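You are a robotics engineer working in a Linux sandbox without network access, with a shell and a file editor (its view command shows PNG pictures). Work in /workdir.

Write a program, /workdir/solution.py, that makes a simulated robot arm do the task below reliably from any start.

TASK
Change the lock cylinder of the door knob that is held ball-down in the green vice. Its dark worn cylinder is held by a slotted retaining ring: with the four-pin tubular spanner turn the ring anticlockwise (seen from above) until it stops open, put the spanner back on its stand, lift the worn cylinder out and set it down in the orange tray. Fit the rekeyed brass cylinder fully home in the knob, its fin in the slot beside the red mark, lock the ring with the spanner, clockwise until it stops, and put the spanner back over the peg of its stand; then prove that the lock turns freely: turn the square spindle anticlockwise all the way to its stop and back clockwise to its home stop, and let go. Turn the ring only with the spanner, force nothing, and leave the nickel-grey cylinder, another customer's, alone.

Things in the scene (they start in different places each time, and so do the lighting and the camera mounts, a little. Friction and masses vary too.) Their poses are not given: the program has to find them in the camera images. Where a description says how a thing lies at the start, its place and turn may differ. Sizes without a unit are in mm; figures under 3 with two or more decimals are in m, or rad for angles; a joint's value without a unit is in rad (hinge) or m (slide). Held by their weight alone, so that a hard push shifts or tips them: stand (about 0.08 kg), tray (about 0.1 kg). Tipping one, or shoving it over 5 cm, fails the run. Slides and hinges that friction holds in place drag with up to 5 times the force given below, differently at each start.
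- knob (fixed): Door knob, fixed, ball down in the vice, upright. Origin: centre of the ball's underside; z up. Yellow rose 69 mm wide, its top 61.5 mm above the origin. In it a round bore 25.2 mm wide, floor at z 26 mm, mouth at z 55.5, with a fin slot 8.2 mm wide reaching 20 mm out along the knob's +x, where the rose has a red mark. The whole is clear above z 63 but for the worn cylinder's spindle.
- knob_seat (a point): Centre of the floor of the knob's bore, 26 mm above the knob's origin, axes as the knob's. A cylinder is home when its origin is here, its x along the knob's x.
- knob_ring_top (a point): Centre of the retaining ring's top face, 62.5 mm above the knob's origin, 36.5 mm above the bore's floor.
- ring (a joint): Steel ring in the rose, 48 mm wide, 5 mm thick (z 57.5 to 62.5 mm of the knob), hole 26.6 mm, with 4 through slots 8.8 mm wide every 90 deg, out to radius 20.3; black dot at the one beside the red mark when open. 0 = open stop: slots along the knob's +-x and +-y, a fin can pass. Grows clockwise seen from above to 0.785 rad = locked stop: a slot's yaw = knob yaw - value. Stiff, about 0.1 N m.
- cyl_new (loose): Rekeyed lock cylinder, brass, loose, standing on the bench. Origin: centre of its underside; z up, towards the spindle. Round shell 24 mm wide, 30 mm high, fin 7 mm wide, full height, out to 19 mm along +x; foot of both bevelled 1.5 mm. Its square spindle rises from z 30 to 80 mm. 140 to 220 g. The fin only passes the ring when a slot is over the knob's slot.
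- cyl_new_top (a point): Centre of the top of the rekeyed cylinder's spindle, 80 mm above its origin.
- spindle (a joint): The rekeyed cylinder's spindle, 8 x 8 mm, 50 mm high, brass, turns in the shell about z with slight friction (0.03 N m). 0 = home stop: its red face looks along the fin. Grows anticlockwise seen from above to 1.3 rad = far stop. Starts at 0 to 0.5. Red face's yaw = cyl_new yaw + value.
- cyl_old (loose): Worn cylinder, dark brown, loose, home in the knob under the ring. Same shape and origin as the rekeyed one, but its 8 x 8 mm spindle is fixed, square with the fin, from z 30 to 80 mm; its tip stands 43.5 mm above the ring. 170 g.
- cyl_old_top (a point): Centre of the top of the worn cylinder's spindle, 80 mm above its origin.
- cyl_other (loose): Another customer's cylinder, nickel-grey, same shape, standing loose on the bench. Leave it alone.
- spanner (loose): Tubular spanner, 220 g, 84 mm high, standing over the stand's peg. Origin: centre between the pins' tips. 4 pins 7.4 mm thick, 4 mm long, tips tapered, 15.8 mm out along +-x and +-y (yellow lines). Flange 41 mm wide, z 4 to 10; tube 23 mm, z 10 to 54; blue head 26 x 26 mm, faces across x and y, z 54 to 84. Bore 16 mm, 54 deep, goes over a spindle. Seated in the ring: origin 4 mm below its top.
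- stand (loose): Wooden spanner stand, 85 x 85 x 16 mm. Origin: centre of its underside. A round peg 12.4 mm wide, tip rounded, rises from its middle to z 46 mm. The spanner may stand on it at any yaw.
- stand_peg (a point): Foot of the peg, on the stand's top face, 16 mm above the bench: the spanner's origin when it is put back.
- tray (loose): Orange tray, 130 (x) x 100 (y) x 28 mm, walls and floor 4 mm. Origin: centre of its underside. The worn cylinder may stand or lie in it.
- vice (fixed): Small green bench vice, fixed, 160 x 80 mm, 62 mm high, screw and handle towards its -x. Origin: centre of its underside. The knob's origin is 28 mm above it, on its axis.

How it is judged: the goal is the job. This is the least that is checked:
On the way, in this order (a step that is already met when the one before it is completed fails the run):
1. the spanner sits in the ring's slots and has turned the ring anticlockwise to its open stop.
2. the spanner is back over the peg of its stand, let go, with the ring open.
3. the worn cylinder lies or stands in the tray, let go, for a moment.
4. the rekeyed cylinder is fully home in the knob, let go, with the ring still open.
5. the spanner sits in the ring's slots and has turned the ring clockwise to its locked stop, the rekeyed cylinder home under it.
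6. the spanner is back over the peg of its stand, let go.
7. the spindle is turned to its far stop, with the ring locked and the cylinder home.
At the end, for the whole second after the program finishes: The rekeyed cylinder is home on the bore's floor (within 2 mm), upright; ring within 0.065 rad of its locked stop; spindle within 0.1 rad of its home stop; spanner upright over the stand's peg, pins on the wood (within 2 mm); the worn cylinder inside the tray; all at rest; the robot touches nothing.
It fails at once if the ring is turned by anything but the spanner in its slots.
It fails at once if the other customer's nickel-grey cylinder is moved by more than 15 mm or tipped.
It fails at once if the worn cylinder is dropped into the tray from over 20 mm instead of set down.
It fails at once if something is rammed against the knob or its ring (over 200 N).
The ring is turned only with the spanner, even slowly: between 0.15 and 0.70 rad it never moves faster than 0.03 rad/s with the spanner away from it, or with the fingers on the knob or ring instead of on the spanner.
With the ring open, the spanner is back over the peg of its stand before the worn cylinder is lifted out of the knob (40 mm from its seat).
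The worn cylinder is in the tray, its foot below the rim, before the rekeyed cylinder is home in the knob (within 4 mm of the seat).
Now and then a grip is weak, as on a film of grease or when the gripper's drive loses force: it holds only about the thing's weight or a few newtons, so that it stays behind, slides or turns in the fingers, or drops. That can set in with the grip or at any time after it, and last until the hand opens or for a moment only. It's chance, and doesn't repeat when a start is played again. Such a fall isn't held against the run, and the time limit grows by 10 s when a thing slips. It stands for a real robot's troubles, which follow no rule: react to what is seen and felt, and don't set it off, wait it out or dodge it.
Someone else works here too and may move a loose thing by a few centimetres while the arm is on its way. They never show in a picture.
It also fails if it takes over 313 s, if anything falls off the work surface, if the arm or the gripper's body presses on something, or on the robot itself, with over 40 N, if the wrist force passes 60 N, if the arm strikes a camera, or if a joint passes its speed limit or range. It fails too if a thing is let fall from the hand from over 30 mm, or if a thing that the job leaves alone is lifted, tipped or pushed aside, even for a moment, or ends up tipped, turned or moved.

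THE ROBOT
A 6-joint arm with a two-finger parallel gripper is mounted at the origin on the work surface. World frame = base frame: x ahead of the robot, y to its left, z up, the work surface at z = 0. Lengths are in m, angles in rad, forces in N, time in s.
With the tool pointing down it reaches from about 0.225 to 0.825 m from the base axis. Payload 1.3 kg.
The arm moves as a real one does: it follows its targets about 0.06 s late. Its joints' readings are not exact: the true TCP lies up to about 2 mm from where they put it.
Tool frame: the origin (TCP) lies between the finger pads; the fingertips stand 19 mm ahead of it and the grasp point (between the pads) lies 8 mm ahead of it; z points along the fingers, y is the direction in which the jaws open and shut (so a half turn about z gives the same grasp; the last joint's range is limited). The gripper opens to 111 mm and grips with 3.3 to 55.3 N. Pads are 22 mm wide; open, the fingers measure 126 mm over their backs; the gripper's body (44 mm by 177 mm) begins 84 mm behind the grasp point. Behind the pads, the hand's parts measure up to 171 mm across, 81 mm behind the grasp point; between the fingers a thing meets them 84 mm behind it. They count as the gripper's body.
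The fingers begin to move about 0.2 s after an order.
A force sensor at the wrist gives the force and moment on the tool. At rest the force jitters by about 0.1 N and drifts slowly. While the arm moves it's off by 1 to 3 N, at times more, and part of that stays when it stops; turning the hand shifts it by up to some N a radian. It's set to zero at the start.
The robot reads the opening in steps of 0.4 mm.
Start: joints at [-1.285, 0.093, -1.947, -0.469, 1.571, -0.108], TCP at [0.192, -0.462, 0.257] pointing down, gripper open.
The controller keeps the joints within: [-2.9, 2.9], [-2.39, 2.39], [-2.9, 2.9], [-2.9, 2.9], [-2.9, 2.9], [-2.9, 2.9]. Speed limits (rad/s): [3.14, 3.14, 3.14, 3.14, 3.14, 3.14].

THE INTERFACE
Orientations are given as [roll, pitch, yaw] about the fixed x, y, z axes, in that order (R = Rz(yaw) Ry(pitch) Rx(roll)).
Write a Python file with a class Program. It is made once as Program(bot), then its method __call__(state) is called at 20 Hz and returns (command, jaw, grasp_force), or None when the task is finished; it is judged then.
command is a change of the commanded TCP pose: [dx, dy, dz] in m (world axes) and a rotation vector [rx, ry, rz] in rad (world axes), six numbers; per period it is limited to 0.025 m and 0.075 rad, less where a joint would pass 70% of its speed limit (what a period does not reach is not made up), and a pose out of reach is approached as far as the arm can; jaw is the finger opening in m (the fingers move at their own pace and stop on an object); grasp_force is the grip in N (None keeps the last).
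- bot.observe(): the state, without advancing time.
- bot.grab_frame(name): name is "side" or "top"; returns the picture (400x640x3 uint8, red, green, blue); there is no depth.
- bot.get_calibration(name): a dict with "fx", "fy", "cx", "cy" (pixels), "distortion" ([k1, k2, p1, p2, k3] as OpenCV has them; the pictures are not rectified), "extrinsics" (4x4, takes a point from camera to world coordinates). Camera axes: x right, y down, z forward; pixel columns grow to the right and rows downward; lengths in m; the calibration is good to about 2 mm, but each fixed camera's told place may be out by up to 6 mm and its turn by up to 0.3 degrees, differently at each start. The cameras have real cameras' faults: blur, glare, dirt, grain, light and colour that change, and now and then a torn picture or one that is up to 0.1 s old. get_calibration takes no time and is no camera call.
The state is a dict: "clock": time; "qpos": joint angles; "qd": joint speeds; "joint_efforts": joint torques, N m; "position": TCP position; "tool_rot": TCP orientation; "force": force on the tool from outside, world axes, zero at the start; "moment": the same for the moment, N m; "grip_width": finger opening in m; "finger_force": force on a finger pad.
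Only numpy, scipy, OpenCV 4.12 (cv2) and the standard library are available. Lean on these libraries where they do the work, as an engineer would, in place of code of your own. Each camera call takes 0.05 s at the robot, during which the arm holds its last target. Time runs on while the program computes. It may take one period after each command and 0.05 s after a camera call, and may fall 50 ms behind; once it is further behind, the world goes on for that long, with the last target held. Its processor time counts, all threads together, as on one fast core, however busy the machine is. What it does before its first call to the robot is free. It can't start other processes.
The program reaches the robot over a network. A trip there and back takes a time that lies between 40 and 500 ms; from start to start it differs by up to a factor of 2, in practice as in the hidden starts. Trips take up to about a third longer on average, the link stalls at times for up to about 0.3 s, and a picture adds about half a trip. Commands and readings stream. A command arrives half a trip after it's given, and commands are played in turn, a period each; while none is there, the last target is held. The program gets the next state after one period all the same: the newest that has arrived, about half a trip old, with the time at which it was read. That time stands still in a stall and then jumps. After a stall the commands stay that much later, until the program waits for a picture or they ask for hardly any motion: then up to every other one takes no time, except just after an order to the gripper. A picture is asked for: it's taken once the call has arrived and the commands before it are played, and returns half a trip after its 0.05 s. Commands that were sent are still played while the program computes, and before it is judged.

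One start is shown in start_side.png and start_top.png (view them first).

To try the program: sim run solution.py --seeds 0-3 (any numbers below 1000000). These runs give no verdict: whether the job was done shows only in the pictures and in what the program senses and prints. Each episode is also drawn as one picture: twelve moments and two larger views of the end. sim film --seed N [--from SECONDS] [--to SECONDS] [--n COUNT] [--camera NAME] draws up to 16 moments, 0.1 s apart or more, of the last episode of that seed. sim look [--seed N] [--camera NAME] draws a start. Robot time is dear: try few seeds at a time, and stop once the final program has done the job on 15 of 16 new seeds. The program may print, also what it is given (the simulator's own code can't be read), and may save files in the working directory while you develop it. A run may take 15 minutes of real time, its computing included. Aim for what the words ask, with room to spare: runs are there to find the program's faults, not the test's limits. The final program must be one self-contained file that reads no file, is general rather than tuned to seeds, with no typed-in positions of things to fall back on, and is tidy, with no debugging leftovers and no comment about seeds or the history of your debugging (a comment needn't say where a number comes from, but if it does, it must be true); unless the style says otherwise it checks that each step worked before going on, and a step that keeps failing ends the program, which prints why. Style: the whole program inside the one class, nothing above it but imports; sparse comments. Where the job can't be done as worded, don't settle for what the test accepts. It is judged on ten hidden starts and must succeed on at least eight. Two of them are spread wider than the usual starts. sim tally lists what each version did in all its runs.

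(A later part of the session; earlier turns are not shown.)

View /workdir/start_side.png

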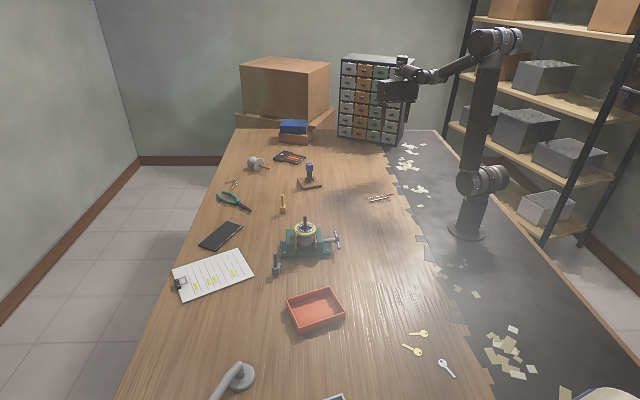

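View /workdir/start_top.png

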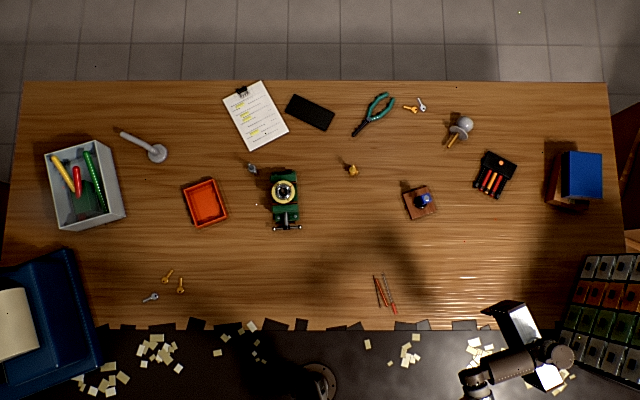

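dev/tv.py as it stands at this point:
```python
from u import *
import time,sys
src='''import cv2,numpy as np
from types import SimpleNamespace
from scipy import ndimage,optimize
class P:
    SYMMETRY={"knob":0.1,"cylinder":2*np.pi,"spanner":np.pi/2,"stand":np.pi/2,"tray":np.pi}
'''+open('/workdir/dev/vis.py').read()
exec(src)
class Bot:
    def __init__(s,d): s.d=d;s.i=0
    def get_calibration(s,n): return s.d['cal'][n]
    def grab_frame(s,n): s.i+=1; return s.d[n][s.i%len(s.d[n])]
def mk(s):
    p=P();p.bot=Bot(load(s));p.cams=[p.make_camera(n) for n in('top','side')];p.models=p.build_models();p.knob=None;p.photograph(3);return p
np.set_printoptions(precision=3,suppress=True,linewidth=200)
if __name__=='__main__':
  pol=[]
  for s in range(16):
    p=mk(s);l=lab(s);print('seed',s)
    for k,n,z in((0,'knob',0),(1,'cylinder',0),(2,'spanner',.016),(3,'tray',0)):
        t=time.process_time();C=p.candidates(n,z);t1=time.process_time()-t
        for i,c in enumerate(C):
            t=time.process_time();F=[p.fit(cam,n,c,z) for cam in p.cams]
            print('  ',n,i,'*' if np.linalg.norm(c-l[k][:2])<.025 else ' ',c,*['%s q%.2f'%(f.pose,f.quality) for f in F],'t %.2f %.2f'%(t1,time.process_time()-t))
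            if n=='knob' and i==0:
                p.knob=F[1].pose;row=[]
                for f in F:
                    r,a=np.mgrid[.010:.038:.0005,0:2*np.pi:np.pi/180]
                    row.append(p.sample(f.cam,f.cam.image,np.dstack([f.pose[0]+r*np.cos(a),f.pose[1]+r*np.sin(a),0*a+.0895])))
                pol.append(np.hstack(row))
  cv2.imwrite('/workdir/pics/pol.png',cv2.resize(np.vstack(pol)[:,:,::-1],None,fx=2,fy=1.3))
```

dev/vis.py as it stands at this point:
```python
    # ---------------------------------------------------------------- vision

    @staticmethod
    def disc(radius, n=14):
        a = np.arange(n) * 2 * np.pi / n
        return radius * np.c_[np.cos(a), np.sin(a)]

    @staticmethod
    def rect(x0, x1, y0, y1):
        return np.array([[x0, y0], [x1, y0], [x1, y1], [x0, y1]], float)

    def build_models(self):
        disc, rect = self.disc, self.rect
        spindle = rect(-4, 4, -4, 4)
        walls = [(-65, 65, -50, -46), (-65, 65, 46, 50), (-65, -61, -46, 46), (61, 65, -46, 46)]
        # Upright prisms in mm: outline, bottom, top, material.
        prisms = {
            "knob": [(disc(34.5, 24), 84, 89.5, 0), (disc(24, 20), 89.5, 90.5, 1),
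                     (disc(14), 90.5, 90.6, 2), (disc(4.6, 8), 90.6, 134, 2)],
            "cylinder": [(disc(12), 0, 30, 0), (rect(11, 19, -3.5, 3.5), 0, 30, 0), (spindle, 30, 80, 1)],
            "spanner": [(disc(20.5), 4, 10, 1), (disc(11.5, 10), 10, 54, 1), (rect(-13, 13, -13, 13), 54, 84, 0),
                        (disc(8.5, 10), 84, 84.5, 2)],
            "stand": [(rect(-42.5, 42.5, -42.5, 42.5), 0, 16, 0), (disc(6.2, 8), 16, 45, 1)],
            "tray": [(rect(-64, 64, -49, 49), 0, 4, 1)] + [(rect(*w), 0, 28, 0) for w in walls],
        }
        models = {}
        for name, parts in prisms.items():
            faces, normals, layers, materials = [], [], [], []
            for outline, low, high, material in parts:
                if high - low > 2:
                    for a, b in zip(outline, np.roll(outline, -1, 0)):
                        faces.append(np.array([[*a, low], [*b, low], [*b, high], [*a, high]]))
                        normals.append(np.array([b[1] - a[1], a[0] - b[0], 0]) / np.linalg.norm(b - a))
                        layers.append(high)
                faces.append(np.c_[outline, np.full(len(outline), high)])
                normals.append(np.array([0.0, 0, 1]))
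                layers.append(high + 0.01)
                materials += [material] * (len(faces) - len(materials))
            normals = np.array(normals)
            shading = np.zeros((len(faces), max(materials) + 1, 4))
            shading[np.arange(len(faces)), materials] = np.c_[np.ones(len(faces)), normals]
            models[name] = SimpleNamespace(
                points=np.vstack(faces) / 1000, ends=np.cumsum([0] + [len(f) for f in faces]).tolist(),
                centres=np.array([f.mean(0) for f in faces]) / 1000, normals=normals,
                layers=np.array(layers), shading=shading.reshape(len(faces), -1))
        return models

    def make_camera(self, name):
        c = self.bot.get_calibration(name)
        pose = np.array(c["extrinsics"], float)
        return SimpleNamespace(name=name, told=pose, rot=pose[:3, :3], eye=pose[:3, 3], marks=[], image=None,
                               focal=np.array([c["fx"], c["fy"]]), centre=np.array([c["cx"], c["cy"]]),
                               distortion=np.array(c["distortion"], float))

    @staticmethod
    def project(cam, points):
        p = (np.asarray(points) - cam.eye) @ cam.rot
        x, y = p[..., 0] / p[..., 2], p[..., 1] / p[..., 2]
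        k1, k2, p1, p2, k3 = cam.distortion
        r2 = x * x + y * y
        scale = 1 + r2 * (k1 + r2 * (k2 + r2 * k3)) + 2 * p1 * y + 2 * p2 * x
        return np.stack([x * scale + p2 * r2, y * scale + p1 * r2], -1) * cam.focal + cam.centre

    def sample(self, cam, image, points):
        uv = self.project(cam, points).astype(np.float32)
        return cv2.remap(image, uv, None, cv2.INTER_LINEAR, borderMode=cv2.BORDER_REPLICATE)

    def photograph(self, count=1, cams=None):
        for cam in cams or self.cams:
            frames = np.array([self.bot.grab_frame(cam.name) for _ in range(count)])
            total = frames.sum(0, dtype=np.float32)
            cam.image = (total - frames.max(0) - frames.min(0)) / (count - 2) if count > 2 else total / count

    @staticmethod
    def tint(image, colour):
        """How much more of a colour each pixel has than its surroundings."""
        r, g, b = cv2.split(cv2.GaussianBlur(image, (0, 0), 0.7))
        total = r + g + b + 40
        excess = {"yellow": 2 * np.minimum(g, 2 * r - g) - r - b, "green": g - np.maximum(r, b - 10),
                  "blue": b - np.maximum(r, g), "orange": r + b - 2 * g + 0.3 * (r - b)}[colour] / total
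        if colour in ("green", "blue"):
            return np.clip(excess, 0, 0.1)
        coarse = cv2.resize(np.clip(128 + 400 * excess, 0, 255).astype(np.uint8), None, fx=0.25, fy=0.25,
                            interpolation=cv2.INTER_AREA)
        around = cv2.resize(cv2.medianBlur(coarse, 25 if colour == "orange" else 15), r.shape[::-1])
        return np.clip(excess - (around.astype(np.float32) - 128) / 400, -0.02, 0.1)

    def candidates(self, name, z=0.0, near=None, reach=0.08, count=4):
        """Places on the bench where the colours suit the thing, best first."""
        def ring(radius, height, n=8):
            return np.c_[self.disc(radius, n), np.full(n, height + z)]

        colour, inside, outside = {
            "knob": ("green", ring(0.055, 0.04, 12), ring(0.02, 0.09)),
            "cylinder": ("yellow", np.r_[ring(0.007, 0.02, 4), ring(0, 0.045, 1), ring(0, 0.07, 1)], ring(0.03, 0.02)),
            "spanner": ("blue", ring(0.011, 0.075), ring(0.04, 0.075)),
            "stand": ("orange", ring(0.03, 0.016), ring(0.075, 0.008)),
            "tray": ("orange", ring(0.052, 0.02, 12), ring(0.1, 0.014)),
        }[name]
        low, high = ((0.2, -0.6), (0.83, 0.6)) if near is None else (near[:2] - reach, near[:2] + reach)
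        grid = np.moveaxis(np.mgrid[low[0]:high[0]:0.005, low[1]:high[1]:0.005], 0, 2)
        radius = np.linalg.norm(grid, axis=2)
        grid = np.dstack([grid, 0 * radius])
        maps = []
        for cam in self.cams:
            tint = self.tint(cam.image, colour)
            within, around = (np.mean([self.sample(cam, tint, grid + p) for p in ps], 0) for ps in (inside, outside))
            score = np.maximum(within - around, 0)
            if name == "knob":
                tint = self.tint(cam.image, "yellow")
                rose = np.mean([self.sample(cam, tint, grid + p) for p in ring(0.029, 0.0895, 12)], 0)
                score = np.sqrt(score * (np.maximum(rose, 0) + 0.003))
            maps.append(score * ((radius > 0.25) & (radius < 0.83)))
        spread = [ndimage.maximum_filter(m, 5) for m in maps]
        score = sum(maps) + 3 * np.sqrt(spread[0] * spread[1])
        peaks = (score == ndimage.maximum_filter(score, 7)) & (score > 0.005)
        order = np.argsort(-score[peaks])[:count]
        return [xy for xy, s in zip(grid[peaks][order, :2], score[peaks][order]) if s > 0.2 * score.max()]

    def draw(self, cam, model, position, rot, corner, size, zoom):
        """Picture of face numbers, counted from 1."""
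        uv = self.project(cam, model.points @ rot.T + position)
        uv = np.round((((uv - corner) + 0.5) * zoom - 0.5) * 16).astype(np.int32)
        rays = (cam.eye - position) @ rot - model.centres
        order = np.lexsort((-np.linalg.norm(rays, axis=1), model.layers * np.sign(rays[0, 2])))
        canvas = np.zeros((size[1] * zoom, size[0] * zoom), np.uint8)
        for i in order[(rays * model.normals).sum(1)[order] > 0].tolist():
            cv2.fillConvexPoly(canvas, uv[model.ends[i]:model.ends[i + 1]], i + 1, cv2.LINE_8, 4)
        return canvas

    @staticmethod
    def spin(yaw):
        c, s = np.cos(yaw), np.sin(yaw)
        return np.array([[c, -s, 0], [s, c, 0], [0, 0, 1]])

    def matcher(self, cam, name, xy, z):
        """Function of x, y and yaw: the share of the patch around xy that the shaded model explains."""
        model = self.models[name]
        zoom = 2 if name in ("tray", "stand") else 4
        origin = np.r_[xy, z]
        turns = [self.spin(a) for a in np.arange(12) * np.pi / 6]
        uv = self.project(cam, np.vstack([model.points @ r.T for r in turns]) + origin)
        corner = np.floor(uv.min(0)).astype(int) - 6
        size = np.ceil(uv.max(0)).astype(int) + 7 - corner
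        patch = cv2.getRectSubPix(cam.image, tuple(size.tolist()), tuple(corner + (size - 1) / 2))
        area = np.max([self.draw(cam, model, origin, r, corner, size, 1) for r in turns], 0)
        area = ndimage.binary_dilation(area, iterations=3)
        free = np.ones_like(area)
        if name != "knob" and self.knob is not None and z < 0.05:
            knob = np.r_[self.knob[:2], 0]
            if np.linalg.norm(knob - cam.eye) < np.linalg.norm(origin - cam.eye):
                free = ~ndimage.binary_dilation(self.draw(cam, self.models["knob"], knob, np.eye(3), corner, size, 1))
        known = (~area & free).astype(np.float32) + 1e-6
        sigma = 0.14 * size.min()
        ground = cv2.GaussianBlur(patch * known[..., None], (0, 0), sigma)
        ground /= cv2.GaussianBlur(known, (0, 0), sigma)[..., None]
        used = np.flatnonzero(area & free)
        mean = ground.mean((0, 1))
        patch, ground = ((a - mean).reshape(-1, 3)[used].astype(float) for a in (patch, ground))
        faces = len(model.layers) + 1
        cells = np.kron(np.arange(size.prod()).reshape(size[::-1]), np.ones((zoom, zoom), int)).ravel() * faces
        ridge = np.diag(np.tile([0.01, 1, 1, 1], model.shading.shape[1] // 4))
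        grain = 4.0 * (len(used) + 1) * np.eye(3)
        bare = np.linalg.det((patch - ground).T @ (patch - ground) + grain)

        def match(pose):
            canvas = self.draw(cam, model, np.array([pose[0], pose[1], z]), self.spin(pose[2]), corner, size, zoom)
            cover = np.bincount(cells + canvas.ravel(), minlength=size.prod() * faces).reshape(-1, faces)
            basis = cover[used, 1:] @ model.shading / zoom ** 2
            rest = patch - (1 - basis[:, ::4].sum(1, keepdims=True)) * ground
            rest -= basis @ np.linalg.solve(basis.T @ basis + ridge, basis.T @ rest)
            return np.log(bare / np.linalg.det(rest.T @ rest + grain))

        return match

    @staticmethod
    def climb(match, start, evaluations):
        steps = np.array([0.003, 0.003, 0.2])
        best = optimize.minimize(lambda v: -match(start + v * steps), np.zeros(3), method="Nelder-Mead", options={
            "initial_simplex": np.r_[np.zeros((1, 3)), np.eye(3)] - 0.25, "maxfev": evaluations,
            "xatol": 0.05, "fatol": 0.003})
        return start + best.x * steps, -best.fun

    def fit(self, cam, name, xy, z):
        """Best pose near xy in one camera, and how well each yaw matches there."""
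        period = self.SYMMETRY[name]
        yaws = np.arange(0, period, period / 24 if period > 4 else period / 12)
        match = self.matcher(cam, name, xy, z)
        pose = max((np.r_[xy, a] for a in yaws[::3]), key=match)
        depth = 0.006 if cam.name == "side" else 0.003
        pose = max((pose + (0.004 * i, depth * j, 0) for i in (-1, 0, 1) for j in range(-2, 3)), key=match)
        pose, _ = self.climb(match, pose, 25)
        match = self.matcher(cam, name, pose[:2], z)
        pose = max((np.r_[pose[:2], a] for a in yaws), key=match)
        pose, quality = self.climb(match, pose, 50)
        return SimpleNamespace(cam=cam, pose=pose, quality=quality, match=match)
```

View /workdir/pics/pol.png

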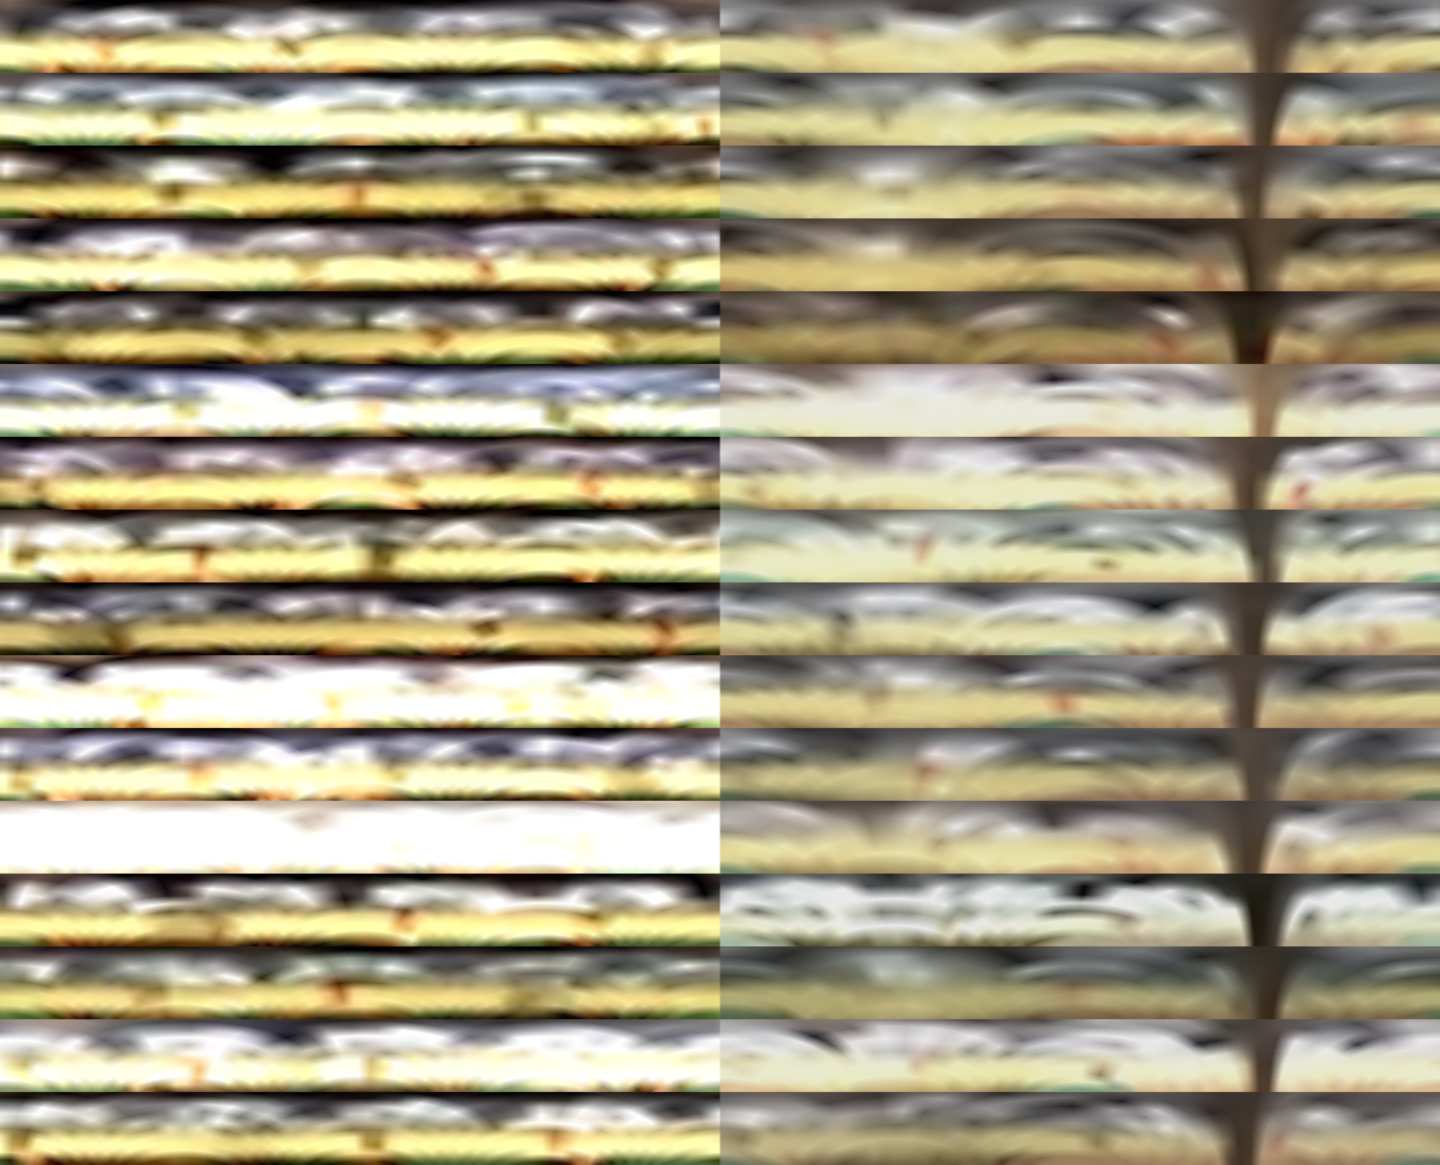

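```bash
cd /workdir; python3 - <<'E'
s=open('dev/vis.py').read()
s=s.replace('''        return np.clip(excess - (around.astype(np.float32) - 128) / 400, -0.02, 0.1)
''','''        excess = np.clip(excess - (around.astype(np.float32) - 128) / 400, -0.02, 0.1)
        if colour == "brass":
            excess[cv2.dilate(cv2.blur((g - r) / total, (3, 3)), np.ones((5, 5))) > 0.04] = 0
        return excess
''').replace('''        excess = {"yellow": 2 * np.minimum(g, 2 * r - g) - r - b, "green"''','''        yellow = 2 * np.minimum(g, 2 * r - g) - r - b
        excess = {"yellow": yellow, "brass": yellow, "green"''').replace('"cylinder": ("yellow"','"cylinder": ("brass"')
s=s.replace('''        grid = np.dstack([grid, 0 * radius])
''','''        possible = (radius > 0.25) & (radius < 0.8)
        if name != "knob" and z < 0.05:
            possible &= np.linalg.norm(grid - self.knob[:2], axis=2) > 0.055
        grid = np.dstack([grid, 0 * radius])
''').replace('score * ((radius > 0.25) & (radius < 0.83))','score * possible')
s+='''
    def yaw_profile(self, fit, yaws):
        """Match at each yaw, the position being free to follow."""
        profile = []
        for yaw in yaws:
            pose = np.r_[fit.pose[:2], yaw]
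            centre = fit.match(pose)
            for step in np.diag([0.001, 0.0015, 0])[:2]:
                low, high = fit.match(pose - step), fit.match(pose + step)
                pose = pose + step * np.clip((high - low) / max(2 * (2 * centre - low - high), 1e-6), -2, 2)
                centre = fit.match(pose)
            profile.append(centre)
        return np.array(profile)

    def read_rose(self, fits):
        """Evidence for the knob's yaw, and for a ring slot's, by degree."""
        mark, slots = np.zeros(360), np.zeros(360)
        for fit in fits:
            def band(inner, outer):
                r, a = np.meshgrid(np.linspace(inner, outer, 6), np.radians(np.arange(360)))
                points = np.dstack([fit.pose[0] + r * np.cos(a), fit.pose[1] + r * np.sin(a), 0 * a + 0.09])
                return self.sample(fit.cam, fit.cam.image, points).mean(1)

            away = fit.pose[:2] - fit.cam.eye[:2]
            behind = np.abs(self.wrap(np.radians(np.arange(360)) - np.arctan2(away[1], away[0])))
            seen = behind > 0.25 if fit.cam.name == "side" else np.ones(360)
            rose = band(0.026, 0.031)
            rose = (ndimage.gaussian_filter1d(rose, 2, axis=0, mode="wrap")
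                    - ndimage.median_filter(rose, (41, 1), mode="wrap")) / rose.mean() * seen[:, None]
            red, dark = rose[:, 0] - 1.3 * rose[:, 1], np.clip(-rose.mean(1), -0.03, 0.15)
            mark += red + 0.25 * (np.roll(dark, 90) + np.roll(dark, -90))
            steel = band(0.015, 0.0195).mean(1)
            slots += (1 - steel / steel.mean()) * (1 if fit.cam.name == "top" else 0.5 * (behind > 0.5))
        return mark, np.angle(slots @ np.exp(4j * np.radians(np.arange(360)))) / 4

    @staticmethod
    def wrap(angle, period=2 * np.pi):
        return (angle + period / 2) % period - period / 2
'''
open('dev/vis.py','w').write(s)
E
cat > dev/tv2.py <<'E'
from tv import *
for s in range(16):
    p=mk(s)
    F=[p.fit(c,'knob',p.candidates('knob')[0],0) for c in p.cams];p.knob=F[1].pose
    m,sl=p.read_rose(F);k=m.argmax();m2=np.roll(m,-k)[20:-20].max()
    print(s,'mark',k,[int(p.read_rose([f])[0].argmax()) for f in F],'%.2f %.2f ring'%(m.max(),m2),np.array([(np.radians(k)-x)%(np.pi/2) for x in (sl,p.read_rose(F[:1])[1],p.read_rose(F[1:])[1])]),end=' | ')
    C=p.candidates('cylinder');FF=[[p.fit(c,'cylinder',x,0) for c in p.cams] for x in C]
    print([round(float(sum(f.quality for f in F)),1) for F in FF],end=' ')
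    F=max(FF,key=lambda F:sum(f.quality for f in F));Y=np.arange(36)*np.pi/18
    P_=[p.yaw_profile(f,Y) for f in F];P_.append(sum(P_))
    print([(int(q.argmax()*10),round(float(q.max()-np.roll(q,-q.argmax())[5:-4].max()),2)) for q in P_])
E
OMP_NUM_THREADS=1 python3 dev/tv2.py
```

```text
0 mark 53 [53, 54] 0.44 0.31 ring [0.656 0.667 0.454] | [6.6, 1.6, 1.8, 4.7] [(20, 0.6), (40, 0.1), (30, 0.75)]
1 mark 351 [352, 348] 0.36 0.27 ring [0.634 0.643 0.593] | [6.1, 1.7, 2.5, 1.6] [(140, 0.01), (150, 0.08), (140, 0.22)]
2 mark 178 [178, 88] 0.34 0.24 ring [0.761 0.737 0.86 ] | [4.7, 1.6, 2.0, 3.0] [(210, 0.03), (220, 0.34), (220, 0.4)]
3 mark 242 [242, 242] 0.47 0.31 ring [0.714 0.715 0.71 ] | [5.7, 2.2, 2.1, 3.1] [(60, 0.52), (60, 0.22), (60, 0.92)]
4 mark 219 [219, 221] 0.51 0.22 ring [0.664 0.678 0.635] | [5.1, 1.8, 1.8, 2.1] [(300, 0.48), (60, 0.0), (300, 0.49)]
5 mark 278 [278, 191] 0.15 0.15 ring [0.672 0.649 0.747] | [6.6, 2.6, 1.8, 1.1] [(350, 0.78), (100, 0.0), (350, 0.75)]
6 mark 292 [294, 291] 0.56 0.32 ring [0.727 0.732 0.711] | [5.7, 1.8, 3.3, 3.3] [(330, 0.42), (330, 0.5), (330, 1.06)]
7 mark 100 [100, 100] 0.56 0.32 ring [0.462 0.434 0.633] | [5.7, 2.0, 2.1, 3.4] [(10, 0.52), (20, 0.48), (10, 1.0)]
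8 mark 331 [331, 330] 0.50 0.25 ring [0.537 0.559 0.488] | [4.7, 1.2, 1.5, 4.6] [(330, 0.06), (320, 0.23), (320, 0.28)]
9 mark 169 [166, 170] 0.33 0.16 ring [0.751 0.771 0.705] | [4.9, 3.5, 1.9, 1.9] [(180, 0.12), (190, 0.42), (190, 0.75)]
10 mark 101 [9, 102] 0.39 0.27 ring [0.634 0.611 0.666] | [7.5, 1.9, 2.9, 2.6] [(30, 0.68), (30, 0.23), (30, 1.01)]
11 mark 200 [21, 200] 0.10 0.08 ring [0.723 0.766 0.705] | [2.5, 2.8, 2.2, 2.0] [(340, 0.0), (200, 0.32), (200, 0.08)]
12 mark 202 [201, 203] 0.53 0.28 ring [0.46 0.47 0.43] | [5.9, 1.5, 1.6, 3.4] [(330, 0.24), (320, 0.51), (330, 0.77)]
13 mark 170 [170, 174] 0.44 0.18 ring [0.649 0.644 0.658] | [5.1, 1.5, 2.0, 2.6] [(270, 0.05), (170, 0.72), (170, 0.53)]
14 mark 99 [99, 99] 0.39 0.28 ring [0.726 0.722 0.737] | [6.8, 2.1, 2.0, 2.7] [(300, 0.46), (280, 0.32), (300, 0.62)]
15 mark 279 [277, 280] 0.42 0.33 ring [0.52  0.525 0.502] | [4.0, 1.9, 2.3, 2.8] [(240, 0.34), (270, 0.13), (250, 0.59)]
```

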